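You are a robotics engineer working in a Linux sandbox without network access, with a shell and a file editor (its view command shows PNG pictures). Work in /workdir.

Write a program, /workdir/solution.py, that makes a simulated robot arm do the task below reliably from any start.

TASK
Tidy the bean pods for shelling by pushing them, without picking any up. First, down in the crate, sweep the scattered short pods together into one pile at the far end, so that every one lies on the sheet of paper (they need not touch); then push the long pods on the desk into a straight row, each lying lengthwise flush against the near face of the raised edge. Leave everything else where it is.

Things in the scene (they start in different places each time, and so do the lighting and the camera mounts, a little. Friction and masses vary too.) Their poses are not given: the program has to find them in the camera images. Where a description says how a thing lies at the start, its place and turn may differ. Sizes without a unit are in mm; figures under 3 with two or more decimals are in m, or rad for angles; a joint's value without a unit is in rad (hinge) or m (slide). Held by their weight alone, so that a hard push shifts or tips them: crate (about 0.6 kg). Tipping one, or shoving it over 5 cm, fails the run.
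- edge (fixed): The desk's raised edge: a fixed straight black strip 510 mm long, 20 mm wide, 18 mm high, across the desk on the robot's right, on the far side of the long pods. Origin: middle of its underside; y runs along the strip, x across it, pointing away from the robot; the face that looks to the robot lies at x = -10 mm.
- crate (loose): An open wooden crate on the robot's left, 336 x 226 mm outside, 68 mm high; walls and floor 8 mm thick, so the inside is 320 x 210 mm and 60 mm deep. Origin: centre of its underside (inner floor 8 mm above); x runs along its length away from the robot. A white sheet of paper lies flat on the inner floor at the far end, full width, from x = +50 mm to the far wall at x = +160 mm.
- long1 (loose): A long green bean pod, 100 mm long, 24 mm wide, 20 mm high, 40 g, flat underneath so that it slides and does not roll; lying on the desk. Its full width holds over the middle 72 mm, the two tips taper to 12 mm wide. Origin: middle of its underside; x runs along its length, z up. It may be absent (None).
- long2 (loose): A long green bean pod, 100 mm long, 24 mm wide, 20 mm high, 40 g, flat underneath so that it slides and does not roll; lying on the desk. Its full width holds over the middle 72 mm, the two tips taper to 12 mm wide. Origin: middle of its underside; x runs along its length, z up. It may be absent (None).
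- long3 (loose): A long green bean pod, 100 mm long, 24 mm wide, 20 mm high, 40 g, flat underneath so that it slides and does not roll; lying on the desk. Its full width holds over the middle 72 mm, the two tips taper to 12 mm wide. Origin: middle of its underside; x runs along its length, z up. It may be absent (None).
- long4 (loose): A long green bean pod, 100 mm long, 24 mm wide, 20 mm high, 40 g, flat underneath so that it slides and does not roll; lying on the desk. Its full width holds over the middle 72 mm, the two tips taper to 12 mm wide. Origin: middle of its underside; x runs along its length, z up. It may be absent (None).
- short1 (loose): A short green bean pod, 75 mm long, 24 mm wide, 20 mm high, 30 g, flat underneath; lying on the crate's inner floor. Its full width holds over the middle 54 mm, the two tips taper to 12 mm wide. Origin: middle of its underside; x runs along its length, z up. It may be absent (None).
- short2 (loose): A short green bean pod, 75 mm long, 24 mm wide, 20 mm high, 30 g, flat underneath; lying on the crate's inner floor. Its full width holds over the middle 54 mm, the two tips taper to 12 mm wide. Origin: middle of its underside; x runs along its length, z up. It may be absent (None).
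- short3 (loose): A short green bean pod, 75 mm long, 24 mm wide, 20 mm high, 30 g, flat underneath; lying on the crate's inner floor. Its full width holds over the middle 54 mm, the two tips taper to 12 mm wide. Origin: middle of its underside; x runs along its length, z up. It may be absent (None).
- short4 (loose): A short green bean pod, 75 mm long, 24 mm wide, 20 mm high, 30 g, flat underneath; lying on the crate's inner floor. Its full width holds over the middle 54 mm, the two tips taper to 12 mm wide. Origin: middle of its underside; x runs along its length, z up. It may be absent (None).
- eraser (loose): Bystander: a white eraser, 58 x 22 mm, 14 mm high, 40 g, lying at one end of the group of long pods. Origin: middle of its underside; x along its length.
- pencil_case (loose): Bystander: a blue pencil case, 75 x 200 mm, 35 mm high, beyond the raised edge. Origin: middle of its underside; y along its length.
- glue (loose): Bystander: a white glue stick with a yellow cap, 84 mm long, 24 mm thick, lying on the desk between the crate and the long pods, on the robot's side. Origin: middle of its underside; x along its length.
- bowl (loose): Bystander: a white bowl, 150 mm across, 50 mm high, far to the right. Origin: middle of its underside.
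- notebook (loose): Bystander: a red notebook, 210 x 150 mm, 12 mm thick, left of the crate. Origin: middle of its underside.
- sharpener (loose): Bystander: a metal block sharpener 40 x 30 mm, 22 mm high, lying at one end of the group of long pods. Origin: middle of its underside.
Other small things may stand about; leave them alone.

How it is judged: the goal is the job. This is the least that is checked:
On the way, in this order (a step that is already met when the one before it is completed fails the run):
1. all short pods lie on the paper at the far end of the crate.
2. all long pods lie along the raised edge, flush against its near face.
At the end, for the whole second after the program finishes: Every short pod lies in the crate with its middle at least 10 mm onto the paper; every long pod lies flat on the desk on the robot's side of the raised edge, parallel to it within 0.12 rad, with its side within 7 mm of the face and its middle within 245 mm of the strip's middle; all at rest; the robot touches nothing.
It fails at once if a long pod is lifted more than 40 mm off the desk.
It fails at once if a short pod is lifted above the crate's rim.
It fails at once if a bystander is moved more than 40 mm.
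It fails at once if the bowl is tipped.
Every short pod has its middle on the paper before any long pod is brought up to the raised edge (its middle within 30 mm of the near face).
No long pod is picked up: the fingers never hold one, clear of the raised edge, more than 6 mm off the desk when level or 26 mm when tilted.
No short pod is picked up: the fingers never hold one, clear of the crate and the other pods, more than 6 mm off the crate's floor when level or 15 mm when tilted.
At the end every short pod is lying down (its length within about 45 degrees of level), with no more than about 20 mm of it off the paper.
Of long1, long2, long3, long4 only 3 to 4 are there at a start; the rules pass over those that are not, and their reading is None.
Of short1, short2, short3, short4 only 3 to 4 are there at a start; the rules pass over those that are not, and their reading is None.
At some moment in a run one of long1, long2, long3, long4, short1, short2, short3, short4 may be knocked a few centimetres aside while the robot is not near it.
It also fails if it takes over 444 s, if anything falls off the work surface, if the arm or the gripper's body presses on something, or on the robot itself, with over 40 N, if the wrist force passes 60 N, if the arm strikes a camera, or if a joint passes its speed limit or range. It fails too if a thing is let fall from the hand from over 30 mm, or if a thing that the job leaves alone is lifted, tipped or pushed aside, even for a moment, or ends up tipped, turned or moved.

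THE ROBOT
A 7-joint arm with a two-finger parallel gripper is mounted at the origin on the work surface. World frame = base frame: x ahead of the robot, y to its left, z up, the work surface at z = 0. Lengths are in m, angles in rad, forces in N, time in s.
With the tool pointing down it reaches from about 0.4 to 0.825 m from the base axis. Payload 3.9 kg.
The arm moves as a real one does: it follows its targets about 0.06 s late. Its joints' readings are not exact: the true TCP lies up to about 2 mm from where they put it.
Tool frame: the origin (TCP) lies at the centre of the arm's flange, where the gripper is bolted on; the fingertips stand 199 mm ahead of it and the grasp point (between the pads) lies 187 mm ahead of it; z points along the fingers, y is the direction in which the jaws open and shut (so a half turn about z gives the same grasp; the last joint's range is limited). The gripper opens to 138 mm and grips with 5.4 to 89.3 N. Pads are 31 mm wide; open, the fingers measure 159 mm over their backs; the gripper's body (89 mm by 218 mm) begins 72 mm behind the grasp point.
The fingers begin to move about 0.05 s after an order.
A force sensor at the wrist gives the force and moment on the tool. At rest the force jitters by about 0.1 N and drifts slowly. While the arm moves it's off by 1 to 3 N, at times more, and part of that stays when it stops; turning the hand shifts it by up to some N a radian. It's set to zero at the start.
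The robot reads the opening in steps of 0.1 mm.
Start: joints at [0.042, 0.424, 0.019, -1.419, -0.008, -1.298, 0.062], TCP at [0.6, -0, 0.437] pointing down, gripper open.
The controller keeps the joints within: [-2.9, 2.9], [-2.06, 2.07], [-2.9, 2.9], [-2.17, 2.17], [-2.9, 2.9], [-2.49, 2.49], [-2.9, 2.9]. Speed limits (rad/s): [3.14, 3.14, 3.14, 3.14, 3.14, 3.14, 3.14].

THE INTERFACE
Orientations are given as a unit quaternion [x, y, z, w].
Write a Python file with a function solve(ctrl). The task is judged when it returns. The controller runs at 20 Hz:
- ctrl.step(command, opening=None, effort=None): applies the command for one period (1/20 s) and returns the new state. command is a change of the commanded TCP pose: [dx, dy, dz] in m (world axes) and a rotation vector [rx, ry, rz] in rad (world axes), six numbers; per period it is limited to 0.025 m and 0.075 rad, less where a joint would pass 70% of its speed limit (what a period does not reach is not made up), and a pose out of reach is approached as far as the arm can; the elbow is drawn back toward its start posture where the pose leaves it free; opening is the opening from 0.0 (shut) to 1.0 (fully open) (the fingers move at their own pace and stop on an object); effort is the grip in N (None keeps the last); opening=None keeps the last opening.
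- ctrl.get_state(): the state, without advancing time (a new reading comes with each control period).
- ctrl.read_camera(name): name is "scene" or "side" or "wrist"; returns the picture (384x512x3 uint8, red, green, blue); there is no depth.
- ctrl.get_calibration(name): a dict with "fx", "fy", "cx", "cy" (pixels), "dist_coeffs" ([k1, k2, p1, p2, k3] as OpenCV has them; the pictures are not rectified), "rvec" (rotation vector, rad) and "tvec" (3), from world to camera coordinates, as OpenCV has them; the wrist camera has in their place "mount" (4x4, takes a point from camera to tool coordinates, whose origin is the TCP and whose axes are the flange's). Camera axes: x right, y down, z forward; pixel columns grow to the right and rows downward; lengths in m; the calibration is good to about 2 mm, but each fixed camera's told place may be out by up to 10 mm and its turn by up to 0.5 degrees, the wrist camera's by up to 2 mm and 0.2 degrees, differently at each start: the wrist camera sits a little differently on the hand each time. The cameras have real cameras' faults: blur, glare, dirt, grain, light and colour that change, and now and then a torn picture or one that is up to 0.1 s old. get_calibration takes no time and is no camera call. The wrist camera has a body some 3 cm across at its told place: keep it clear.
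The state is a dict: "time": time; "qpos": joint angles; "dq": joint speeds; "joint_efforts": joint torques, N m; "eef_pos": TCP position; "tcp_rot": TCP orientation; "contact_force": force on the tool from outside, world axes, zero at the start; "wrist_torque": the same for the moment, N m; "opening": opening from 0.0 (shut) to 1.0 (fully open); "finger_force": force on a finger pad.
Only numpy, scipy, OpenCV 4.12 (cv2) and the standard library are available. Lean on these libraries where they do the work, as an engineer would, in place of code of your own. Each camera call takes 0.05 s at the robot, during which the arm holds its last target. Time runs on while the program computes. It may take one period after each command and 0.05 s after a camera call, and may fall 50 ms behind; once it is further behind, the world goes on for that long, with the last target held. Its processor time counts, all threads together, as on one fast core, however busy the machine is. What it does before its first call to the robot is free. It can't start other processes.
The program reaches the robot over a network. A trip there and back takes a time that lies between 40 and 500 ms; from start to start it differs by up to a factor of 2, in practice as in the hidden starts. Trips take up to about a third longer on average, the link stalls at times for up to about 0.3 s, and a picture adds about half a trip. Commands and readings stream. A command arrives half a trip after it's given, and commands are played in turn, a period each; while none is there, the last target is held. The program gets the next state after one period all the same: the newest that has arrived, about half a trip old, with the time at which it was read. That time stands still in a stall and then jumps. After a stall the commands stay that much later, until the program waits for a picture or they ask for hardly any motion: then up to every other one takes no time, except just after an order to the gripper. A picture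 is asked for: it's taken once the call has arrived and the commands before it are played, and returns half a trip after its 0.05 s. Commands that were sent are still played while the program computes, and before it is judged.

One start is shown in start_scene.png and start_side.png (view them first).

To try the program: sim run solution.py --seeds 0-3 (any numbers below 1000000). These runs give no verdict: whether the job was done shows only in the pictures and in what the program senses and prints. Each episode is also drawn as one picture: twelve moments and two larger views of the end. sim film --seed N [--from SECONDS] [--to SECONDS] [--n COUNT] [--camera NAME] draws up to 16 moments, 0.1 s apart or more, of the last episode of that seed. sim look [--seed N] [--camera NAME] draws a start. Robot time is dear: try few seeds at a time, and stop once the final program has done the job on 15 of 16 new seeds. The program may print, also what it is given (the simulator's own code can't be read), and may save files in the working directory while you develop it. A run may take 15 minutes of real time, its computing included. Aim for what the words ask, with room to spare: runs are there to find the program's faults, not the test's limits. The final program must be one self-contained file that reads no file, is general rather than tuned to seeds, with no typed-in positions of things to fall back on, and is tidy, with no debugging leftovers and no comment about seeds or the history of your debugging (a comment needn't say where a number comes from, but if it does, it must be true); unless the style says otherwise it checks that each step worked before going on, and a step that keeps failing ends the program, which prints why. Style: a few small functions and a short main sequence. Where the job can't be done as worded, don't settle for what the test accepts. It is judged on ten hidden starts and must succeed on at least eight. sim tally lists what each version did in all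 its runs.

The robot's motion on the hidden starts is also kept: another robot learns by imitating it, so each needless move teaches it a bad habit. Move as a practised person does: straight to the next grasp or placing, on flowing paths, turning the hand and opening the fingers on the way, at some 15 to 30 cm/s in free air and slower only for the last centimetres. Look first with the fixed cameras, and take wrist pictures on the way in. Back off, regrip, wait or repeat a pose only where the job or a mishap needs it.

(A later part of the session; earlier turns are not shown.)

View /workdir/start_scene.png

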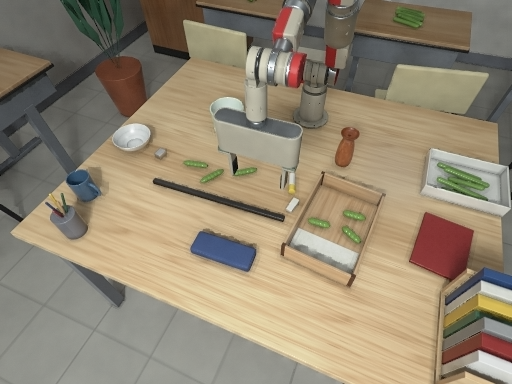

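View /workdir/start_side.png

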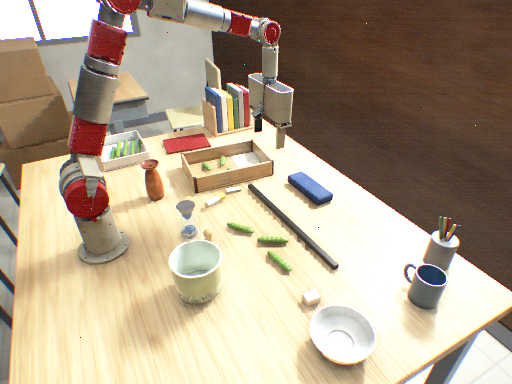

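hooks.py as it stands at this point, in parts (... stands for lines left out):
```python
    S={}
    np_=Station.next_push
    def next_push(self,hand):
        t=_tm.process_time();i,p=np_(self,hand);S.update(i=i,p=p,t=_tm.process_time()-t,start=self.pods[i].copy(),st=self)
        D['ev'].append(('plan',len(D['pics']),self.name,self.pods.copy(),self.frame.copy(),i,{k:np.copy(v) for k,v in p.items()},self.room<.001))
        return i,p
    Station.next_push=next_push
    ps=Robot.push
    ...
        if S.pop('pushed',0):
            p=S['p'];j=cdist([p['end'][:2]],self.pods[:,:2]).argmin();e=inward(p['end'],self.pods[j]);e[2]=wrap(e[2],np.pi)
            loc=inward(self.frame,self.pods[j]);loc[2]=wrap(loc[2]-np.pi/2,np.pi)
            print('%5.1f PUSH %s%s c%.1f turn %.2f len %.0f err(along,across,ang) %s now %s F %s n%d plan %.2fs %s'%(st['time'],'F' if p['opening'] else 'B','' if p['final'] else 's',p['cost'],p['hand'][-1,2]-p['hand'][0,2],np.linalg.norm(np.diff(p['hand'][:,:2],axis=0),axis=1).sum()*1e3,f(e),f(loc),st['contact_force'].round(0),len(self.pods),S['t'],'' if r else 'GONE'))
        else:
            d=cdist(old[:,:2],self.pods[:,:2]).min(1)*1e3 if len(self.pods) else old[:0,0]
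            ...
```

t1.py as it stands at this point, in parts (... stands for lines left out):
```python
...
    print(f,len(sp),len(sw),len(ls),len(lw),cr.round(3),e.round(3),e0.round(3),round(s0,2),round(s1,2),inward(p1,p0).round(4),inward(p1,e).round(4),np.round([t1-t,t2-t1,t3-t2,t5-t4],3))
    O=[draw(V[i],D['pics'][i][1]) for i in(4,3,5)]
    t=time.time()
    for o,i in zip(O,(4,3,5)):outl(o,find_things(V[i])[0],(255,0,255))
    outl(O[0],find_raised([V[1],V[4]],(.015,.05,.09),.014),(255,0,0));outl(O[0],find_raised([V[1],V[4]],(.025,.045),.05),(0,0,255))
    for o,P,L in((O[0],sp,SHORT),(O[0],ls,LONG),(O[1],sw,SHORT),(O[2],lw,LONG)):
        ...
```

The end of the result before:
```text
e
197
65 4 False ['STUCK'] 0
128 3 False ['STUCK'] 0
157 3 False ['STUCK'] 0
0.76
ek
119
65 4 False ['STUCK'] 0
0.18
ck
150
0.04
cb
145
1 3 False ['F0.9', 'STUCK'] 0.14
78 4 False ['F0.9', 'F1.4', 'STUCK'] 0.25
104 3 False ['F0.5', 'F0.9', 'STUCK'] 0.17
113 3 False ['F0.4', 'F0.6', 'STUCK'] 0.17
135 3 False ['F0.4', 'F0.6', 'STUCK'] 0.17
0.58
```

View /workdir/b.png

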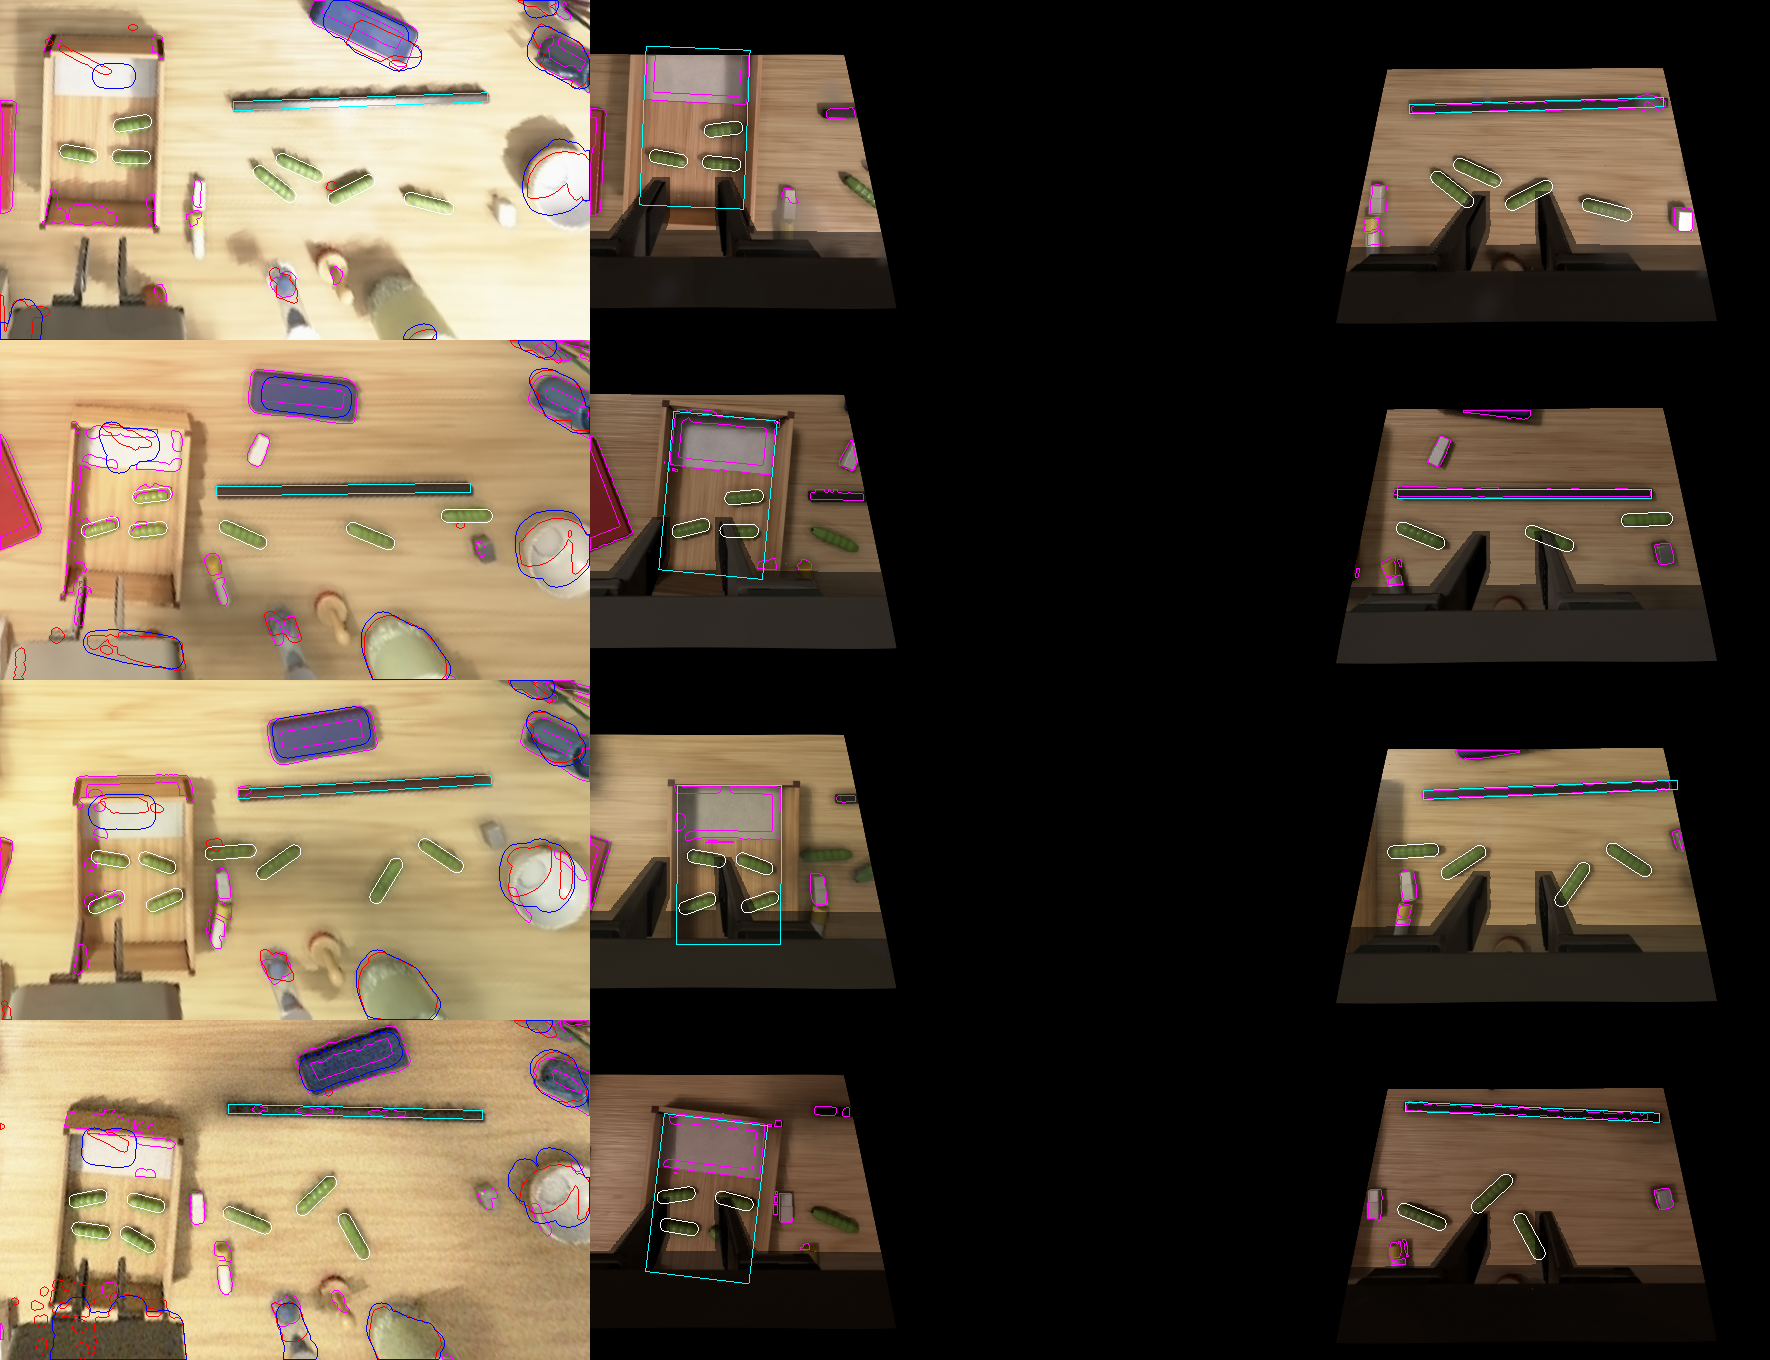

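View /workdir/e.png

View /workdir/cb.png

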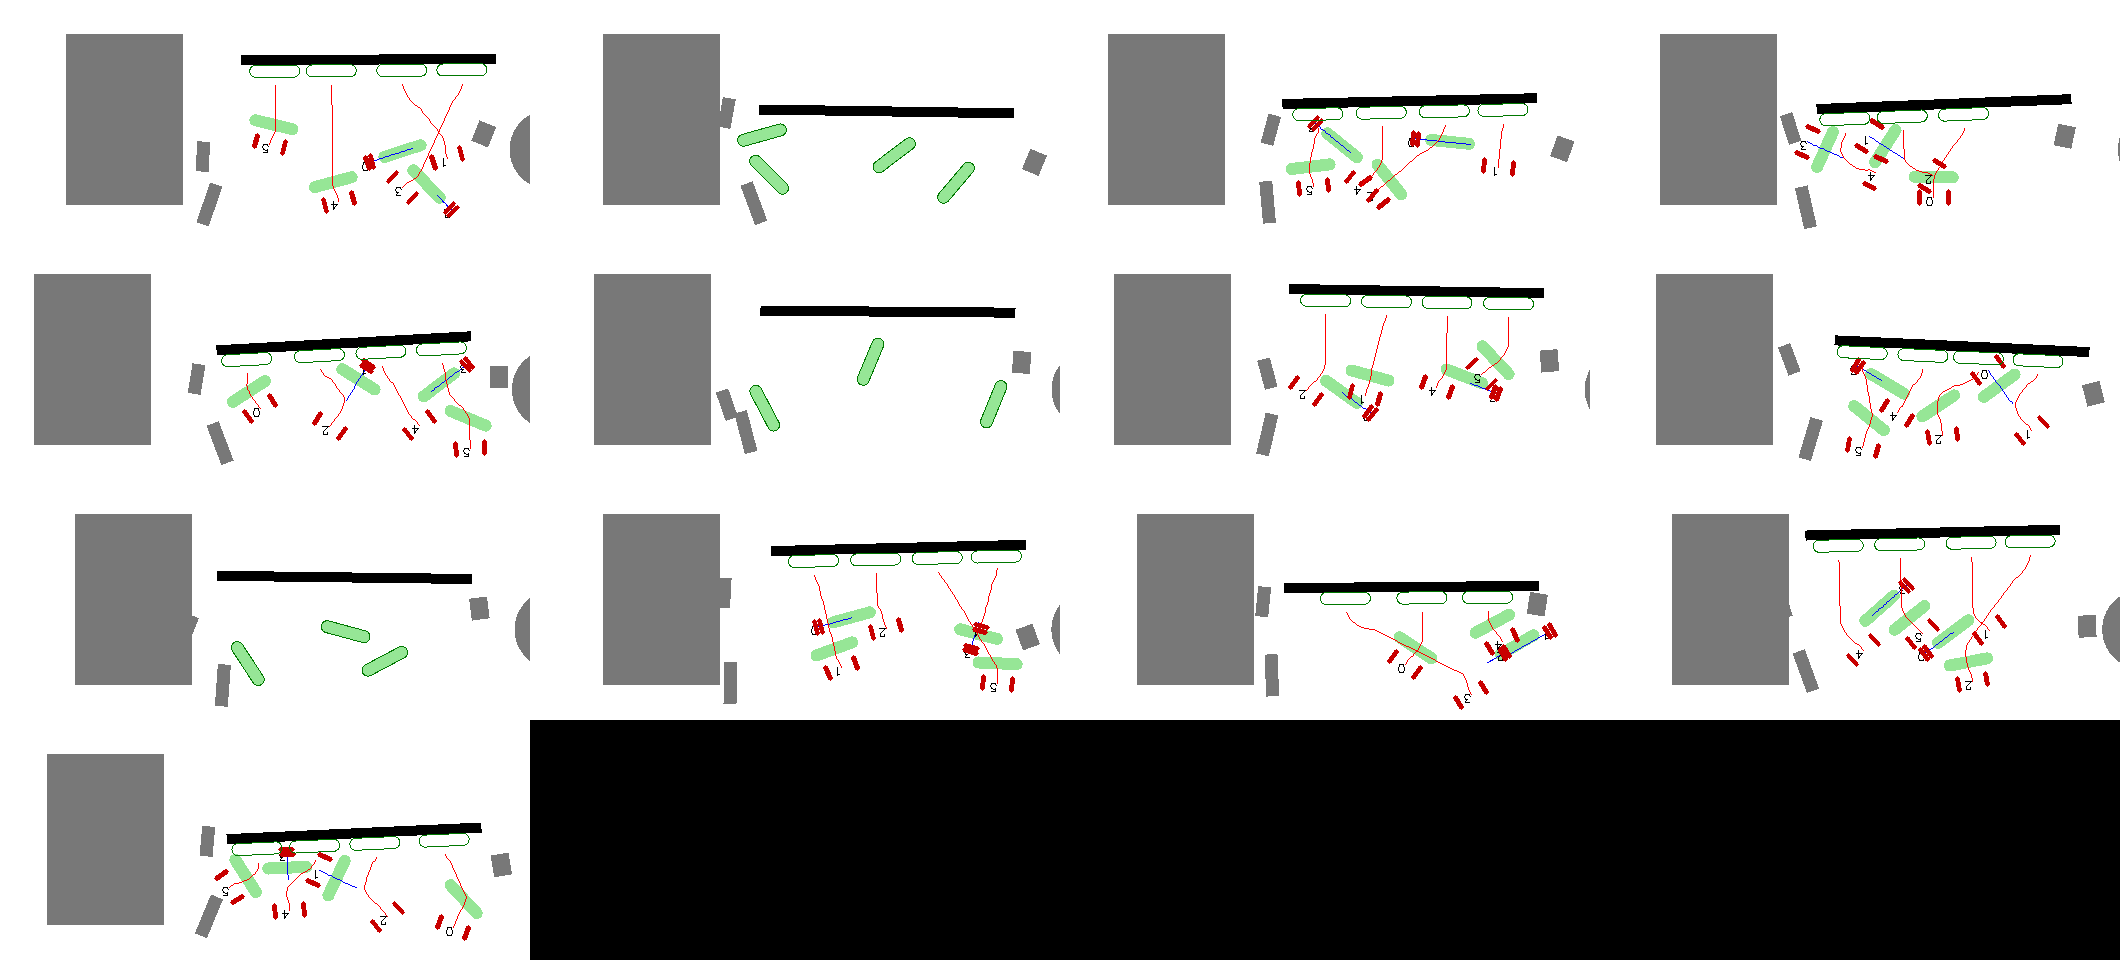

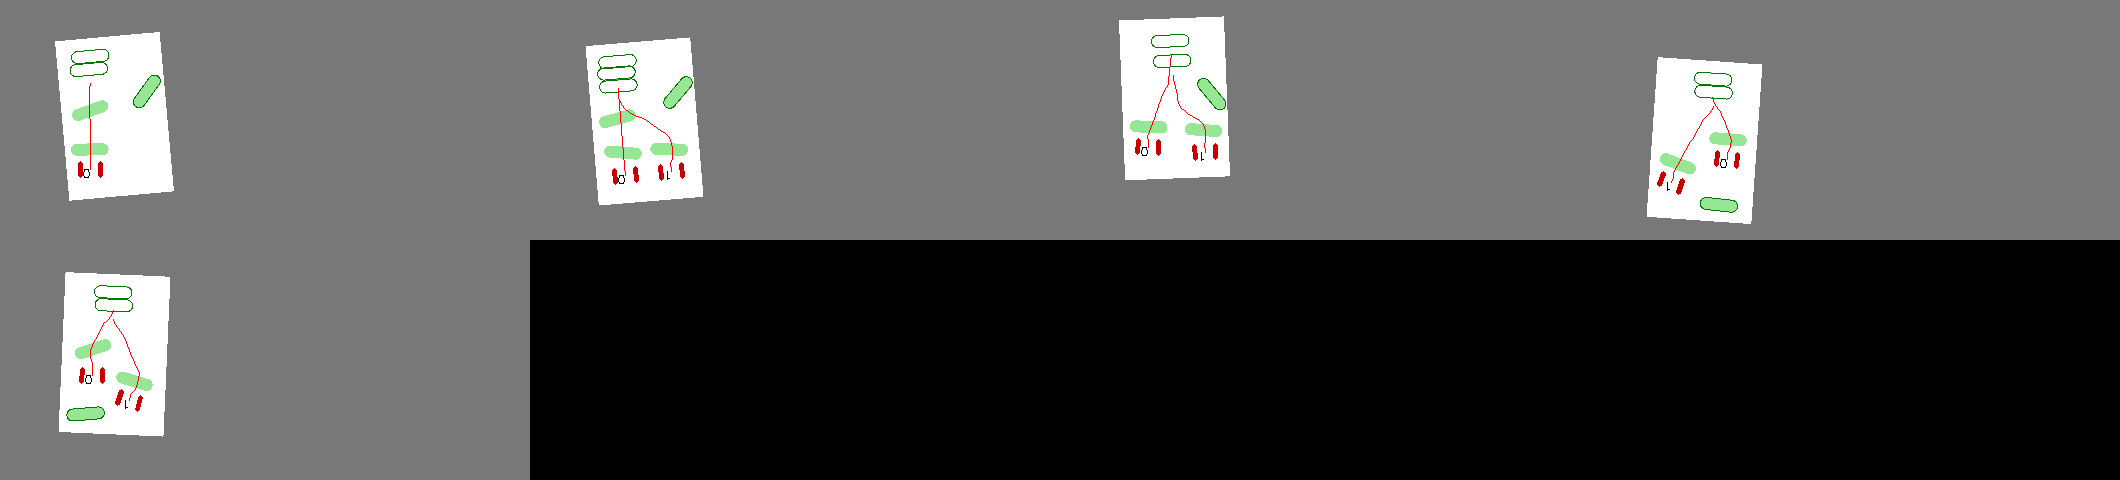

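```bash
cd /workdir; python3 - <<'E'
s=open('solution.py').read()
i=s.index('# ---------------------------------------------------------------- planning pushes')
head=s[:i]
def rep(a,b):
    global head
    assert a in head,a
    head=head.replace(a,b)
rep("def find_things(view):","def find_things(view, sharpness):")
rep('''    span = 3 + 2 * round(1.5 * view.eye[2])
    sharp = colour - cv2.erode(np.where(seen, colour, 9).clip(0), np.ones((span, span))) > 0.6
''','''    sharp = colour - cv2.erode(np.where(seen, colour, 9).clip(0), np.ones((5, 5))) > sharpness
''')
rep('''SURVEY_Z, SKIM, BACK_OFF, SEAT = 0.24, 0.009, 0.018, 0.003
''','''SURVEY_Z, SKIM, BACK_OFF = 0.24, 0.009, 0.018
''')
rep('''# Planning costs.
EXTRA_PUSH, FORBIDDEN = 1.5, 100.0
''','''# Planning: the costs of a second push and of a collision, and the number of poses along a push.
EXTRA_PUSH, FORBIDDEN, SAMPLES = 1.5, 100.0, 20
''')
tail='''# ---------------------------------------------------------------- planning pushes

# How the hand meets a pod: the opening, the hand's turn from the pushing direction, the reach of
# the pushing face in that direction, the hand's offset to the side, the gap left on coming down,
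# the radii and side slips that the pod will follow, and a cost.
Pusher = namedtuple("Pusher", "opening turn reach offset gap radii slips cost")
FINGER_BACK = Pusher(0.0, np.pi / 2, FINGER_THICK, 0.0, 0.010, (0.10,), (-0.12, 0, 0.12), 0.9)
INNER_PAD = FINGER_BACK._replace(opening=0.06, reach=-0.03, gap=0.008, cost=1.5)
AT_THE_TIP = [FINGER_BACK._replace(offset=offset, cost=20 * abs(offset)) for offset in (0, 0.008, -0.008)]


def fork(length):
    """Both fingers side by side, spread over the straight part of a pod."""
    return Pusher(0.68 * length - 2 * FINGER_THICK, 0.0, PAD_HALF, 0.0, 0.012,
                  (0.5 * length, 0.8 * length), (-0.3, -0.15, 0, 0.15, 0.3), 0.0)


def penalty(clearance, safe, weight, on_contact=FORBIDDEN):
    """Cost that rises as the clearance falls below what is safe, and jumps on contact."""
    return weight * np.maximum(1 - clearance / safe, 0) ** 2 + on_contact * (clearance < 0)


def curves(start, goals, pusher, variety):
    """Arc, straight, arc, straight paths from (x, y, heading) to heading 0 at a goal x, and their costs."""
    x, y, heading = start
    middles = np.append(np.arange(-5, 6) * 0.22, heading)
    grid = np.meshgrid(goals, pusher.radii[:variety], pusher.slips, middles, (0.003, 0.06)[:variety])
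    goal, radius, slip, middle, tail = (a.ravel() for a in grid)
    first, second = middle - heading, -middle
    advance = radius * (np.sign(first) * (np.sin(middle + slip) - np.sin(heading + slip))
                        + np.sign(second) * (np.sin(slip) - np.sin(middle + slip)))
    run = (goal - x - advance - tail * np.cos(slip)) / np.cos(middle + slip)
    total = radius * (abs(first) + abs(second)) + run + tail
    keep = (run >= 0) & (total < 0.34)
    radius, slip, first, second, run, total = (a[keep, None] for a in (radius, slip, first, second, run, total))
    s = np.linspace(0, 1, 2 * SAMPLES - 1) * total
    headings = (heading + np.sign(first) * np.minimum(s / radius, abs(first))
                + np.sign(second) * np.clip((s - run) / radius - abs(first), 0, abs(second)))
    steps = np.exp(1j * (headings[:, 1::2] + slip)) * total / (SAMPLES - 1)
    places = x + 1j * y + np.cumsum(np.pad(steps, ((0, 0), (1, 0))), 1)
    cost = 1.6 * total + 0.008 * (abs(first) + abs(second)) / radius + 0.3 * (slip / pusher.slips[-1]) ** 2
    return np.stack([places.real, places.imag, headings[:, ::2]], -1), cost[:, 0]


def hand_paths(paths, pusher, depth, lead_in):
    """The hand's poses, from where it comes down, that push a pod's middle along paths."""
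    paths = np.concatenate([outward(paths[:, :1], [-lead_in, 0, 0]), paths], 1)
    hand = outward(paths, [-depth - pusher.reach, pusher.offset, pusher.turn])
    hand[..., 2] -= np.pi * np.round(hand[:, [0, -1], 2].mean(1, keepdims=True) / np.pi)
    return hand


def join(tables):
    return {key: np.concatenate([table[key] for table in tables]) for key in tables[0]}


def pick(table, rows):
    return {key: column[rows] for key, column in table.items()}


def feasible(table):
    return pick(table, table["cost"] < FORBIDDEN)


class Station:
    """A place where pods are pushed: its frame, its pods and maps of the room about them.

    Candidate pushes are kept in tables with a row for each. Their columns are the hand's path and
    opening, the pod's end pose, how far the hand presses on at the end (seat), the cost, and for
    each other pod the cost of its being there (clash) and whether it is swept along (carried).
    """

    def pods_in(self, view):
        return find_pods(*self.greenery(view), self.length)

    def update(self, view):
        """Correct the pods' poses from a wrist picture. False if one has gone from its place."""
        green, seen = self.greenery(view)
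        found = find_pods(green, seen, self.length)
        distance = cdist(self.pods[:, :2], found[:, :2]).clip(0, 0.1)
        matched = [i for i, j in zip(*linear_sum_assignment(distance)) if distance[i, j] < 0.1]
        others = np.delete(self.pods, matched, 0)
        discs = outward(others[:, None], spine(self.length))
        gone = np.sum(at(seen, discs) & (at(green, discs) < 0.06), 1) >= 3
        self.pods = np.vstack([found, others[~gone]])
        self.count = max(self.count, min(len(found), MOST_PODS))
        return not gone.any()

    def finished(self):
        return len(self.pods) >= self.count and all(self.in_place(pod) for pod in self.pods)

    def rate(self, paths, cost, pusher, others, seat=0.0, lengthwise=False, skew=0.0):
        """Table of the pushes that take a pod along paths of (x, y, heading).

        A pod that lies skewed to the hand is first turned square by the finger that meets it.
        """
        hand = hand_paths(paths, pusher, self.length / 2 if lengthwise else POD_R,
                          pusher.gap + 0.45 * self.length * abs(skew))
        pod = paths + [0, 0, 0 if lengthwise else np.pi / 2]
        pod[:, 0, 2] += skew
        across = (pusher.opening + FINGER_THICK) / 2
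        fingers = outward(hand[:, :, None], list(product((-0.0105, 0, 0.0105), (-across, across))))
        body = outward(hand[:, ::4, None], np.linspace([0, BODY_R - BODY_HALF], [0, BODY_HALF - BODY_R], 5))
        discs = outward(pod[:, :, None], spine(self.length))

        pod_room = at(self.room, discs).min(2) - POD_R + self.slack
        pod_room = pod_room.min(1) + np.maximum(0.016 - pod_room[:, 0], 0)  # as tight as at the start is free
        cost = (cost + pusher.cost + penalty(pod_room, 0.016, 6)
                + penalty(at(self.room, fingers).min((1, 2)) - FINGER_R, 0.012, 6)
                + penalty(at(self.headroom, body).min((1, 2)) - BODY_R, 0.015, 0, 3)
                + penalty(np.linalg.norm(hand[..., :2], axis=2).min(1) - MIN_REACH + 0.06, 0.06, 3))
        clash, gap = np.zeros((2, len(paths), len(others)))
        for k, other in enumerate(others):
            finger_gap = pod_distance(other, self.length, fingers).min(2) - FINGER_R
            pod_gap = pod_distance(other, self.length, discs).min(2) - POD_R
            clash[:, k] = penalty(finger_gap[:, 0], 0.010, 6)
            gap[:, k] = np.minimum(pod_gap.min(1) + np.maximum(0.008 - pod_gap[:, 0], 0), finger_gap.min(1) + 0.002)
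        table = dict(hand=hand, opening=np.full(len(paths), pusher.opening), end=pod[:, -1],
                     seat=np.full(len(paths), seat), cost=cost, clash=clash)
        return self.appraise(table, inward(self.frame, discs), inward(self.frame, fingers), others, gap)

    def direct_pushes(self, pod, others, thorough):
        """Table of the single pushes that put a pod in its place."""
        x, y, angle = inward(self.frame, pod)
        tables = []
        for heading in wrap(angle + np.array([-np.pi / 2, np.pi / 2])):
            if abs(heading) > 1.85:
                continue
            ways = [(fork(self.length), 0.0)]
            if thorough:
                skews = {np.clip(heading, -most, most) for most in (0.45, 0.9)}
                ways += [(fork(self.length), skew) for skew in skews] + [(FINGER_BACK, 0.0)]
            for pusher, skew in ways:
                paths, cost = curves((x, y, heading - skew), self.goals, pusher, 2 if thorough else 1)
                cost += self.skew_cost * abs(skew) + 4 * max(abs(skew) - 0.45, 0)
                tables.append(self.rate(outward(self.frame, paths), cost, pusher, others, self.seat, skew=skew))
        return feasible(join(tables))

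    def straight_pushes(self, pod, others):
        """Table of the pushes that shift a pod along or across itself, each with its best pusher."""
        tables = []
        for quarter, lengthwise in enumerate((True, False, True, False)):
            runs = np.array((0.015, 0.03, 0.045, 0.06, 0.08, 0.10) if lengthwise else (0.02, 0.045, 0.07))
            lines = runs[:, None, None] * np.linspace((0, 0, 0), (1, 0, 0), SAMPLES)
            paths = outward(pod + [0, 0, quarter * np.pi / 2], lines)
            pushers = AT_THE_TIP if lengthwise else (fork(self.length), FINGER_BACK, INNER_PAD)
            table = join([self.rate(paths, EXTRA_PUSH + 5 * runs, pusher, others, lengthwise=lengthwise)
                          for pusher in pushers])
            best = (table["cost"] + table["clash"].sum(1)).reshape(len(pushers), -1).argmin(0)
            tables.append(pick(table, best * len(runs) + np.arange(len(runs))))
        return feasible(join(tables))

    def routes(self, index, hand, detours):
        """Table of the ways to put a pod in place, each with its first push and its whole cost."""
        pod, others = self.pods[index], np.delete(self.pods, index, 0)
        tables = [self.direct_pushes(pod, others, True)]
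        if detours:
            shifts = self.straight_pushes(pod, others)
            for row, end in enumerate(shifts["end"]):
                rest = self.direct_pushes(end, others, False)
                tables.append(self.chain(pick(shifts, np.full(len(rest["cost"]), row)), rest))
                if not self.seat and self.in_place(end):
                    tables.append(pick(shifts, [row]))
        table = join(tables)
        away = np.linalg.norm((table["hand"][:, 0] - hand) * [1, 1, 0.05], axis=1)
        table["approach"] = 1.2 * away + 1.4 * (away > 0.015)
        return table

    def chain(self, first, rest):
        """Routes made of the pushes in two tables, row by row."""
        return dict(first, cost=first["cost"] + rest["cost"], clash=first["clash"] + rest["clash"])

    def next_push(self, hand):
        """The pod and first push of the cheapest plan, or Nones. Two-push routes are tried if need be."""
        cost, index, push = self.plan(hand, False)
        if push is None or cost - push["approach"] > EXTRA_PUSH + 0.7 * len(self.pods):
            cost, index, push = self.plan(hand, True)
        return index, push

    def expect(self, index, push):
        """Move the pods to where a push should have left them."""
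        self.pods[index] = push["end"]
        carried = np.delete(np.arange(len(self.pods)), index)[push["carried"]]
        self.pods[carried, :2] = push["end"][:2] + [2 * POD_R, 0]


class Crate(Station):
    """The short pods, each swept to the paper together with those that lie ahead of it."""

    name, length, floor, hover_z = "short pods", SHORT, CRATE_WALL, 0.08
    goals, seat, skew_cost = (0.075, 0.098, 0.115), 0.0, 0.0
    slack = 0.008  # a pod may graze a wall
    headroom = np.ones(SHAPE)

    def __init__(self, scene):
        left = box_distance(np.array([0.58, 0.29, 0]), (0.25, 0.18), CELLS) < 0
        green, _, _, seen = scene.overhead(self.floor + POD_MID_Z)
        self.pods, self.count = find_pods(green * left, seen, SHORT), FEWEST_PODS
        if not len(self.pods):
            raise Stuck("no short pods are to be seen")
        self.frame = np.append(self.pods[:, :2].mean(0) + [0.025, 0], 0)

    def greenery(self, view):
        """Maps of the green in the crate and of what the camera sees past the walls."""
        z = self.floor + POD_MID_Z
        green, _, _, seen = view.overhead(z)
        at_rim = CELLS + (view.eye[:2] - CELLS) * (CRATE_RIM - z) / (view.eye[2] - z)
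        inside = self.room > -0.004
        seen &= (box_distance(self.frame, CRATE_INSIDE, at_rim) < -0.002) | ~inside
        return green * seen * inside, seen

    def survey(self, robot):
        """Look down into the crate; find it and its pods."""
        view = robot.fly(outward(self.frame, [-0.03, 0, 0]), SURVEY_Z, fork(SHORT).opening)
        self.frame = find_crate(view, self.frame)
        self.room = -box_distance(self.frame, CRATE_INSIDE, CELLS)
        self.update(view)

    def in_place(self, pod):
        return inward(self.frame, outward(pod, spine(SHORT)))[:, 0].min() - POD_R > PAPER_X

    def has_strays(self, scene):
        """Whether the scene camera shows a pod off the paper."""
        return not all(self.in_place(pod + [0.006, 0, 0]) for pod in self.pods_in(scene))

    def appraise(self, table, discs, fingers, others, gap):
        """Pods met on the way are carried along: they must be met squarely and have room at the end."""
        ahead, path = inward(self.frame, others), discs[:, :, 2]
        carried = table["carried"] = gap < 0
        aside = abs(ahead[:, 1] - path[:, -1:, 1])
        met = abs(path[:, :, None, 0] - (ahead[:, 0] - 0.03)).argmin(1)
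        offset = np.maximum(aside, abs(ahead[:, 1] - np.take_along_axis(path[..., 1], met, 1)))
        askew = abs(np.cos(ahead[:, 2])) > 0.7
        in_lane = carried | ((aside < 0.06) & (ahead[:, 0] > path[:, -1:, 0]))
        spare = CRATE_INSIDE[0] - POD_R - discs[:, -1, :, 0].max(1) - in_lane @ np.where(askew, SHORT, 2 * POD_R)
        strays = np.array([not self.in_place(other) for other in others], bool)
        table["clash"] += np.where(carried, np.minimum((offset / 0.022) ** 2, 4) + 2 * askew - EXTRA_PUSH * strays,
                                   penalty(gap, 0.008, 0.5))
        table["cost"] += penalty(spare, 0.025, 4, 10) + 10 * abs(path[:, -1] - [self.goals[-1], 0]).sum(1)
        return table

    def plan(self, hand, detours):
        """Choose the cheapest sweep of any pod that is off the paper."""
        best = (FORBIDDEN / 2, None, None)
        for index in [i for i, pod in enumerate(self.pods) if not self.in_place(pod)]:
            table = self.routes(index, hand, detours)
            costs = table["cost"] + table["clash"].sum(1) + table["approach"]
            if len(costs) and costs.min() < best[0]:
                best = costs.min(), index, pick(table, costs.argmin())
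        return best


class Edge(Station):
    """The long pods, each pushed to its own stretch of the raised edge, and the bystanders about them.

    Its tables also hold the place along the edge at which a pod ends (slot) and how far to the
    right and to the left the push needs the edge to be free (lane).
    """

    name, length, floor, hover_z = "long pods", LONG, 0.0, 0.06
    goals, seat, skew_cost = (EDGE_FACE - POD_R,), 0.003, 0.5
    slack = 0.0

    def __init__(self, scene, side, wrist, crate):
        self.frame = find_edge(scene)
        seen_at, step = fit_edge(wrist, self.frame, (0.025, 0, 0.045))
        if step > CLEAR_STEP:
            self.frame = seen_at
        self.fixed = (crate.room > -CRATE_WALL - 0.004) | find_raised((scene, side), (0.025, 0.045), 0.05)
        self.headroom = room_around(find_raised((scene, side), (0.015, 0.05, BODY_Z), 0.03))
        self.pods, self.count = self.pods_in(scene), FEWEST_PODS
        if not len(self.pods):
            raise Stuck("no long pods are to be seen")
        self.votes, self.marks = np.zeros(SHAPE), []
        self.vote(*find_things(scene, 0.3), 0.4)

    def greenery(self, view):
        """Maps of the green on the robot's side of the edge and of what the camera sees."""
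        green, _, _, seen = view.overhead(POD_MID_Z)
        near = box_distance(outward(self.frame, [-0.17, 0, 0]), (0.175, 0.36), CELLS) < 0
        return green * (seen & near & ~self.fixed), seen

    def vote(self, things, seen, weight):
        """Add a picture's votes on where the bystanders are."""
        things &= box_distance(self.frame, (0.024, EDGE_HALF + 0.014), CELLS) > 0
        for pod in self.pods:
            things[things] = pod_distance(pod, LONG, CELLS[things]) > 0.006
        self.votes += weight * seen * np.where(things, 1.0, -0.6)
        self.room = room_around(self.fixed | (self.votes > 0))

    def align(self, view):
        """Average what a wrist picture shows of the edge into its pose, and fit the picture to that."""
        seen_at, step = fit_edge(view, self.frame, (0.018, 0, 0.03))
        if step < CLEAR_STEP:
            return
        along = inward(seen_at, view.eye[:2])[1] + 0.5 * view.eye[2] * np.array([-1, 1])
        self.marks += list(outward(seen_at, np.c_[[0, 0], along.clip(-EDGE_HALF, EDGE_HALF)]))
        marks = inward(self.frame, np.array(self.marks))
        slope, offset = np.polyfit(marks[:, 1], marks[:, 0], 1)
        frame = outward(self.frame, [offset, 0, -slope])
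        self.pods, self.frame = outward(frame, inward(self.frame, self.pods)), frame
        view.move(seen_at, frame)

    def update(self, view):
        self.align(view)
        all_there = super().update(view)
        self.vote(*find_things(view, 0.6), 1.0)
        return all_there

    def survey(self, robot):
        """Look down on the long pods and the edge."""
        spread = np.vstack([self.pods[:, :2], outward(self.frame, [-0.08, 0])])
        middle = (spread.min(0) + spread.max(0)) / 2
        view = robot.fly([middle[0] - 0.015, (middle[1] + self.frame[1]) / 2, 0], SURVEY_Z, fork(LONG).opening)
        if not self.marks:
            seen_at, step = fit_edge(view, self.frame, (0.018, 0.025, 0.03))
            self.frame = seen_at if step > CLEAR_STEP else self.frame
        self.update(view)

    def in_place(self, pod):
        x, y, angle = inward(self.frame, pod)
        return -0.003 < x - self.goals[0] < 0.007 and abs(y) < 0.23 and abs(wrap(angle - np.pi / 2, np.pi)) < 0.07

    def appraise(self, table, discs, fingers, others, gap):
        """Keep clear of the other pods and of the edge; note the stretch of the edge that is needed."""
        def short_of_face(points, radius):
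            beside = abs(points[..., 1]) < EDGE_HALF + radius
            return np.where(beside, EDGE_FACE - points[..., 0] - radius, 1).min((1, 2))

        table["carried"] = np.zeros(gap.shape, bool)
        table["clash"] += penalty(gap.clip(-0.012), 0.008, 1.5, 3)
        table["cost"] += (penalty(short_of_face(discs, POD_R) + 0.007, 0.005, 2)
                          + penalty(short_of_face(fingers, FINGER_R), 0.006, 3))
        points = np.concatenate([discs, fingers[:, 1:]], 2)
        in_row = points[..., :1] > EDGE_FACE - 3 * POD_R - 0.002
        table["lane"] = np.where(in_row, points[..., 1:] * [-1, 1] + POD_R, -1).max((1, 2))
        table["slot"] = discs[:, -1, 2, 1]
        return table

    def chain(self, first, rest):
        return dict(super().chain(first, rest), slot=rest["slot"], lane=np.maximum(first["lane"], rest["lane"]))

    def shortlist(self, table, index, later, first):
        """A pod's cheapest route to each stretch of the edge, while the later pods are still about."""
        costs = (table["cost"] + table["clash"][:, [j - (j > index) for j in later]].sum(1)
                 + penalty(0.224 - abs(table["slot"]), 0.03, 3) + first * table["approach"])
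        rows = np.argsort(costs)
        rows = rows[np.sort(np.unique(np.round(table["slot"][rows] / 0.01), return_index=True)[1])[:20]]
        return pick(dict(table, cost=costs), rows)

    def combine(self, shortlists, taken):
        """Costs of every combination of routes, an axis for each pod, given the slots already taken."""
        total = np.zeros(())
        for routes in shortlists:
            taken = [np.expand_dims(slot, -1) for slot in taken]
            gaps = [np.maximum(-routes["lane"][:, 0] - slot, slot - routes["lane"][:, 1]).clip(0) for slot in taken]
            total = total[..., None] + routes["cost"] + sum(penalty(gap - LONG / 2, 0.014, 3, 10) for gap in gaps)
            taken.append(routes["slot"])
        return total

    def plan(self, hand, detours):
        """Choose the order of the pods and a slot for each; with detours a placed pod may make room."""
        everyone = set(range(len(self.pods)))
        placed = {i for i in everyone if self.in_place(self.pods[i])}
        tables = {i: self.routes(i, hand, detours) for i in (everyone if detours else everyone - placed)}
        shortlist = lru_cache(None)(lambda i, later, first: self.shortlist(tables[i], i, later, first))
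        best = (FORBIDDEN, None, None)
        for staying in [placed] + [placed - {i} for i in placed if detours]:
            for order in permutations(everyone - staying):
                lists = [shortlist(i, frozenset(order[k + 1:]), k == 0) for k, i in enumerate(order)]
                travel = np.linalg.norm(np.diff(self.pods[list(order), :2], axis=0), axis=1).sum()
                total = self.combine(lists, inward(self.frame, self.pods)[list(staying), 1]) + travel
                if order and total.size and total.min() < best[0]:
                    best = total.min(), order[0], pick(lists[0], np.unravel_index(total.argmin(), total.shape)[0])
        return best


# ---------------------------------------------------------------- the job

def tidy(robot, station):
    """Push a station's pods into place, looking at each before and after its push."""
    surveys = 0
    for _ in range(30):
        if station.finished():
            return
        index, push = station.next_push(robot.pose[[0, 1, 3]]) if len(station.pods) <= MOST_PODS else (None, None)
        if push is not None:
            if robot.is_above(push["hand"][0], station.hover_z, push["opening"]):
                push["hand"][-1, :2] += push["seat"] * np.array([np.cos(station.frame[2]), np.sin(station.frame[2])])
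                view = robot.push(push["hand"], station.floor, station.hover_z)
                station.expect(index, push)
            else:
                view = robot.fly(push["hand"][0], station.hover_z, push["opening"])
            if station.update(view):
                continue
        surveys += 1
        if surveys > 3:
            raise Stuck(f"the {station.name} cannot all be found and reached safely")
        station.survey(robot)
    raise Stuck(f"the {station.name} keep missing their places")


def find_everything(robot):
    """Look with all the cameras, move over the crate, and return the two stations."""
    crate = Crate(robot.look("scene"))
    side, wrist, rough = robot.look("side"), robot.look("wrist"), crate.pods[:, :2]
    crate.survey(robot)
    exact = crate.pods[cdist(rough, crate.pods[:, :2]).argmin(1), :2]
    robot.scene_shift = np.median(exact - rough, 0)
    return crate, Edge(robot.look("scene"), side, wrist, crate)


def solve(ctrl):
    robot = Robot(ctrl)
    try:
        crate, edge = find_everything(robot)
        tidy(robot, crate)
        for _ in range(6):
            edge.survey(robot)
            if crate.has_strays(robot.look("scene")):
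                crate.survey(robot)
                tidy(robot, crate)
            elif not edge.finished():
                tidy(robot, edge)
            else:
                print(f"Done: {len(crate.pods)} short pods on the paper, {len(edge.pods)} long pods along the edge.")
                return
        raise Stuck("the pods do not stay in their places")
    except Stuck as reason:
        robot.withdraw()
        print(f"Stopped: {reason}.")
'''
rep("BODY_R, BODY_HALF, BODY_Z = 0.045, 0.109, 0.090\n","BODY_R, BODY_HALF, BODY_Z = 0.045, 0.109, 0.090\nFINGER_R = 0.008  # of the discs that stand for a finger, with a margin\nFEWEST_PODS, MOST_PODS = 3, 4\n")
open('solution.py','w').write(head+tail)
for f in('t2.py','hooks.py'):
    s=open(f).read().replace("p['final']","(p['seat'] or type(%s) is Crate)"%('e' if f=='t2.py' else 'self')).replace("('F' if p['opening'] else 'B')","'BFH'[int(p['opening']>0)+int(p['opening']>.055)]").replace("'F' if p['opening'] else 'B'","'BFH'[int(p['opening']>0)+int(p['opening']>.055)]")
    s=s.replace("        except Stuck:log.append('STUCK');break","        except Stuck:p=None\n        if p is None:log.append('STUCK');break").replace("e.pods=np.array(P);","e.pods=np.array(P);e.count=3;").replace("    c.pods=outward","    c.count=3;c.pods=outward")
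    s=s.replace("i,p=np_(self,hand);S","i,p=np_(self,hand)\n        if p is None:print('NO PLAN');return i,p\n        S")
    open(f,'w').write(s)
s=open('t1.py').read().replace("find_things(V[i])","find_things(V[i],.3 if i==4 else .6)");open('t1.py','w').write(s)
E
export OMP_NUM_THREADS=1 OPENBLAS_NUM_THREADS=1; (python3 t2.py e 0 200 >e.log & python3 t2.py ek 0 120 > ek.log & python3 t2.py ck 0 150 >ck.log & python3 t2.py cb 0 150 > cb.log; wait); for f in e ek ck cb; do echo $f; grep -c True $f.log; grep False $f.log; awk '{print $NF}' $f.log | sort -n | tail -1; done; grep H *.log; sh go.sh 5-8
```

```text
e
198
65 4 False ['STUCK'] 0
157 3 False ['STUCK'] 0
0.79
ek
119
65 4 False ['STUCK'] 0
0.18
ck
150
0.03
cb
150
0.67
cb.log:34 4 True ['F1.0', 'F0.6', 'H6.7', 'F0.8'] 0.34
cb.log:113 3 True ['F0.4', 'F0.6', 'H11.9', 'F0.8'] 0.11
cb.log:135 3 True ['F0.4', 'F0.6', 'H8.7', 'F0.8'] 0.18
e.log:15 4 True ['F2.0', 'Hs5.4', 'F1.9', 'F3.5', 'F2.1'] 0.74
e.log:39 3 True ['F1.8', 'Hs5.1', 'F1.8', 'F2.1'] 0.26
e.log:61 4 True ['F1.7', 'F2.5', 'Hs6.6', 'F1.9', 'F2.2'] 0.53
e.log:106 3 True ['F1.9', 'F2.7', 'Hs5.9', 'F1.9'] 0.35
e.log:107 4 True ['F2.0', 'F2.2', 'F2.0', 'Hs8.4', 'F1.8'] 0.51
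e.log:128 3 True ['Hs10.0', 'F2.0', 'F2.0', 'F2.2'] 0.4
e.log:137 4 True ['F2.0', 'F1.9', 'F2.1', 'Hs5.6', 'F2.0'] 0.79
e.log:166 4 True ['Bs3.6', 'F1.9', 'F1.8', 'Hs5.2', 'F1.7', 'F3.8'] 0.68
e.log:174 3 True ['F1.9', 'F2.2', 'Hs6.2', 'F2.0'] 0.5
e.log:188 4 True ['F2.2', 'F1.9', 'Hs5.4', 'F2.0', 'F2.1'] 0.56
ek.log:14 4 True ['Hs5.1', 'F1.7'] 0.12
ek.log:17 4 True ['Hs5.4', 'F2.0'] 0.11
ek.log:21 4 True ['Hs5.1', 'F1.8'] 0.09
ek.log:23 3 True ['Hs5.1', 'F2.0'] 0.09
ek.log:28 3 True ['Hs7.0', 'F3.4'] 0.05
ek.log:86 4 True ['Hs5.2', 'F1.8'] 0.12
ek.log:98 3 True ['Hs5.1', 'B1.4'] 0.06
ek.log:100 4 True ['Hs5.0', 'F1.7'] 0.08
ek.log:111 4 True ['Hs5.0', 'F1.8'] 0.11
ek.log:119 4 True ['Hs7.8', 'F1.9'] 0.1
seed 5: ran (43.13 s, 2.26 s of it while the program computed)
  peaks (forces smoothed over 0.04 s; joint_speed as a share of its limit): {'wrist_N': 11.2, 'joint_speed': 0.37}
  printed:
      3.5 look z0.25 short moved [6 6 6 3] n4 frame (481.2 266.2 -0.11)[[-63, 47], [-73, -46], [0, 60], [1, -58]] 
      6.2 look z0.08 short moved [2 2 2 2] n4 frame (481.2 266.2 -0.11) 
      9.8 PUSH F c1.0 turn 0.38 len 184 err(along,across,ang) (1.7 -4.6 0.03) now (102.6 -50.1 0.03) F [ 0. -0. -0.] n4 plan 0.22s 
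     12.4 look z0.08 short moved [0 0 1 1] n4 frame (481.2 266.2 -0.11) 
     15.7 PUSH F c0.9 turn 0.00 len 175 err(along,across,ang) (0.7 -5.6 -0.13) now (103.6 46.2 -0.13) F [ 0. -0. -1.] n4 plan 0.12s 
     19.4 look z0.24 long  moved [0 3 4] n3 frame (655.8 -225.4 -0.04)[[-220, 229], [-168, 91], [-245, 10]] 
     22.1 look z0.06 long  moved [0 3 5] n3 frame (655.8 -225.4 -0.04) 
     26.2 PUSH F c0.5 turn 1.04 len 264 err(along,across,ang) (1.2 0.5 0.01) now (-20.0 -49.0 0.01) F [-8.  2.  4.] n3 plan 0.11s 
     28.8 look z0.06 long  moved [0 3 2] n3 frame (653.7 -225.3 -0.04) 
     32.3 PUSH F c0.5 turn -0.78 len 176 err(along,across,ang) (-1.1 -1.1 0.02) now (-19.8 65.7 0.02) F [-8. -1.  4.] n3 plan 0.07s 
     35.0 look z0.06 long  moved [0 0 5] n3 frame (652.7 -225.3 -0.04) 
     38.6 PUSH F c0.9 turn 0.35 len 220 err(along,across,ang) (-1.8 -0.9 0.02) now (-19.9 181.3 0.01) F [-8. -3.  2.] n3 plan 0.03s 
     41.3 look z0.24 long  moved [1 3 2] n3 frame (651.8 -225.2 -0.04)[[-21, 183], [-21, 65], [-21, -48]] 
    Done: 4 short pods on the paper, 3 long pods along the edge.
    d/r243902.pkl
seed 6: ran (53.73 s, 2.49 s of it while the program computed)
  peaks (forces smoothed over 0.04 s; joint_speed as a share of its limit): {'wrist_N': 13.73, 'joint_speed': 0.48}
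  printed:
      4.2 look z0.25 short moved [2 5 3 5] n4 frame (556.6 320.2 -0.05)[[6, -55], [15, 52], [-76, -49], [-66, 51]] 
      7.3 look z0.08 short moved [2 3 2 2] n4 frame (556.6 320.2 -0.05) 
     11.1 PUSH F c0.9 turn 0.00 len 186 err(along,across,ang) (-6.2 -0.6 -0.06) now (98.6 43.1 -0.06) F [-0.  0. -0.] n4 plan 0.20s 
     13.9 look z0.08 short moved [0 0 3 3] n4 frame (556.6 320.2 -0.05) 
     17.6 PUSH F c0.9 turn 0.00 len 185 err(along,across,ang) (-4.8 -2.6 0.02) now (100.6 -55.0 0.02) F [ 0.  0. -1.] n4 plan 0.10s 
     21.5 look z0.24 long  moved [4 4 6 7] n4 frame (652.0 -188.5 -0.04)[[-244, -174], [-227, -62], [-170, 151], [-170, 14]] 
     24.5 look z0.06 long  moved [ 3  3  0 60] n4 frame (652.0 -188.5 -0.04) 
     28.3 PUSH F c0.3 turn -0.02 len 219 err(along,across,ang) (1.3 1.6 0.00) now (-21.9 -63.3 0.00) F [-9.  3.  7.] n4 plan 0.15s 
     31.3 look z0.06 long  moved [0 0 5 2] n4 frame (650.4 -188.4 -0.04) 
     34.8 PUSH F c0.4 turn 0.11 len 177 err(along,across,ang) (3.9 2.5 -0.00) now (-19.2 199.7 -0.02) F [-9.  3.  4.] n4 plan 0.11s 
     37.7 look z0.06 long  moved [0 4 6 0] n4 frame (647.9 -188.3 -0.02) 
     41.4 PUSH F c0.5 turn -1.02 len 155 err(along,across,ang) (-3.1 -1.1 -0.01) now (-20.3 70.0 -0.01) F [-5.  1.  4.] n4 plan 0.07s 
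     44.7 look z0.06 long  moved [0 0 0 4] n4 frame (647.5 -188.3 -0.02) 
     48.7 PUSH F c0.5 turn -0.74 len 247 err(along,across,ang) (1.8 -1.3 0.00) now (-20.3 -184.0 0.00) F [ 0.  0. -0.] n4 plan 0.04s 
     51.7 look z0.24 long  moved [3 3 1 1] n4 frame (647.3 -188.3 -0.03)[[-21, -187], [-21, 199], [-21, -64], [-21, 70]] 
    Done: 4 short pods on the paper, 4 long pods along the edge.
    d/r200423.pkl
seed 7: ran (57.48 s, 2.61 s of it while the program computed)
  peaks (forces smoothed over 0.04 s; joint_speed as a share of its limit): {'wrist_N': 14.14, 'joint_speed': 0.38}
  printed:
      3.9 look z0.25 short moved [10 11 10  9] n4 frame (516.8 273.5 0.04)[[12, -62], [15, 47], [-67, 49], [-67, -48]] 
      6.9 look z0.08 short moved [2 2 2 2] n4 frame (516.8 273.5 0.04) 
     10.6 PUSH F c0.9 turn 0.00 len 185 err(along,across,ang) (-1.1 -3.3 0.01) now (101.3 46.6 0.01) F [ 0.  0. -0.] n4 plan 0.17s 
     13.3 look z0.08 short moved [0 0 2 2] n4 frame (516.8 273.5 0.04) 
     16.7 PUSH F c0.9 turn 0.00 len 176 err(along,across,ang) (-0.9 -3.7 0.09) now (101.7 -49.9 0.09) F [ 0. -0. -1.] n4 plan 0.13s 
     20.5 look z0.24 long  moved [4 1 1 1] n4 frame (614.8 -206.6 -0.05)[[-182, -49], [-156, 135], [-103, 63], [-178, -235]] 
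     23.3 look z0.06 long  moved [0 1 1 0] n4 frame (614.8 -206.6 -0.05) 
     27.0 PUSH F c1.0 turn -0.68 len 173 err(along,across,ang) (-4.0 0.4 0.01) now (-20.1 154.1 0.00) F [-8.  4.  8.] n4 plan 0.18s 
     29.9 look z0.06 long  moved [10  3  0  0] n4 frame (613.3 -206.6 -0.05) 
     34.5 PUSH F c0.6 turn 1.15 len 287 err(along,across,ang) (3.1 -2.0 -0.00) now (-20.4 -79.8 -0.00) F [-2. -1. -0.] n4 plan 0.09s 
     37.1 look z0.06 long  moved [0 0 3 1] n4 frame (613.7 -206.6 -0.05) 
     40.8 PUSH F c0.4 turn -0.08 len 201 err(along,across,ang) (-0.6 -1.8 -0.00) now (-20.1 33.3 -0.00) F [-4.  1. -1.] n4 plan 0.07s 
     43.4 look z0.06 long  moved [7 0 3 0] n4 frame (614.1 -206.6 -0.05) 
     46.1 PUSH F c0.2 turn 0.01 len 72 err(along,across,ang) (-7.2 -1.9 -0.00) now (-20.1 -101.4 -0.00) F [-2. -1. -1.] n4 plan 0.04s 
     48.9 look z0.06 long  moved [0 0 0 3] n4 frame (614.1 -206.6 -0.05) 
     52.5 PUSH F c2.1 turn 0.00 len 190 err(along,across,ang) (3.5 -2.1 -0.00) now (-20.1 -211.9 -0.00) F [ 0. -0. -1.] n4 plan 0.03s 
     55.5 look z0.24 long  moved [ 1 14  2  3] n4 frame (614.1 -206.6 -0.05)[[-19, -101], [-19, 27], [-19, 148], [-19, -211]] 
    Done: 4 short pods on the paper, 4 long pods along the edge.
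    d/r217623.pkl
seed 8: ran (55.33 s, 2.98 s of it while the program computed)
  peaks (forces smoothed over 0.04 s; joint_speed as a share of its limit): {'wrist_N': 8.92, 'joint_speed': 0.36}
  printed:
      3.7 look z0.25 short moved [13 12 14] n3 frame (583.4 293.3 -0.05)[[-1, -59], [-65, 49], [-70, -58]] 
      6.5 look z0.08 short moved [2 2 2] n3 frame (583.4 293.3 -0.05) 
     10.1 PUSH F c1.0 turn 0.00 len 179 err(along,across,ang) (-3.2 -1.4 -0.02) now (99.4 -61.5 -0.02) F [-0.  0. -0.] n3 plan 0.13s 
     12.8 look z0.08 short moved [0 0 3] n3 frame (583.4 293.3 -0.05) 
     16.4 PUSH F c0.5 turn 0.14 len 195 err(along,across,ang) (-4.5 -3.9 -0.04) now (118.9 19.0 -0.04) F [ 0. -0. -1.] n3 plan 0.06s 
     20.6 look z0.24 long  moved [4 2 3 1] n4 frame (626.0 -219.8 0.01)[[-162, 174], [-178, 20], [-131, 122], [-209, -135]] 
     23.8 look z0.06 long  moved [1 2 1 0] n4 frame (626.0 -219.8 0.01) 
     26.9 PUSH Bs c2.2 turn 0.00 len 90 err(along,across,ang) (1.3 1.6 -0.00) now (-112.8 237.8 -0.68) F [-0.  0. -0.] n4 plan 0.63s 
     29.2 look z0.06 long  moved [1 1 0 0] n4 frame (626.0 -219.8 0.01) 
     32.3 PUSH F c0.3 turn 0.68 len 122 err(along,across,ang) (1.7 2.7 -0.00) now (-20.7 198.5 -0.01) F [-8. -2.  3.] n4 plan 0.13s 
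     34.8 look z0.06 long  moved [2 5 2 0] n4 frame (623.8 -219.9 0.02) 
     37.9 PUSH F c0.2 turn 0.46 len 132 err(along,across,ang) (1.6 -1.1 -0.00) now (-20.7 84.3 -0.00) F [-2.  0. -1.] n4 plan 0.08s 
     40.5 look z0.06 long  moved [0 0 3 2] n4 frame (623.7 -219.9 0.02) 
     44.2 PUSH F c0.5 turn -0.44 len 197 err(along,across,ang) (-1.4 -1.5 -0.00) now (-21.3 -50.2 -0.01) F [ 0. -0. -0.] n4 plan 0.07s 
     47.0 look z0.06 long  moved [0 3 0 0] n4 frame (624.3 -219.9 0.03) 
     50.5 PUSH F c0.3 turn 0.28 len 203 err(along,across,ang) (1.2 -2.1 -0.01) now (-20.5 -169.8 -0.01) F [ 0. -0. -0.] n4 plan 0.03s 
     53.4 look z0.24 long  moved [ 1 13  1  0] n4 frame (624.8 -219.8 0.03)[[-21, 83], [-22, -170], [-22, -50], [-21, 202]] 
    Done: 3 short pods on the paper, 4 long pods along the edge.
    d/r223121.pkl
seed 5 drawn, picture: /workdir/pics/film_25_5.png
seed 6 drawn, picture: /workdir/pics/film_25_6.png
seed 7 drawn, picture: /workdir/pics/film_25_7.png
seed 8 drawn, picture: /workdir/pics/film_25_8.png
4 run
```

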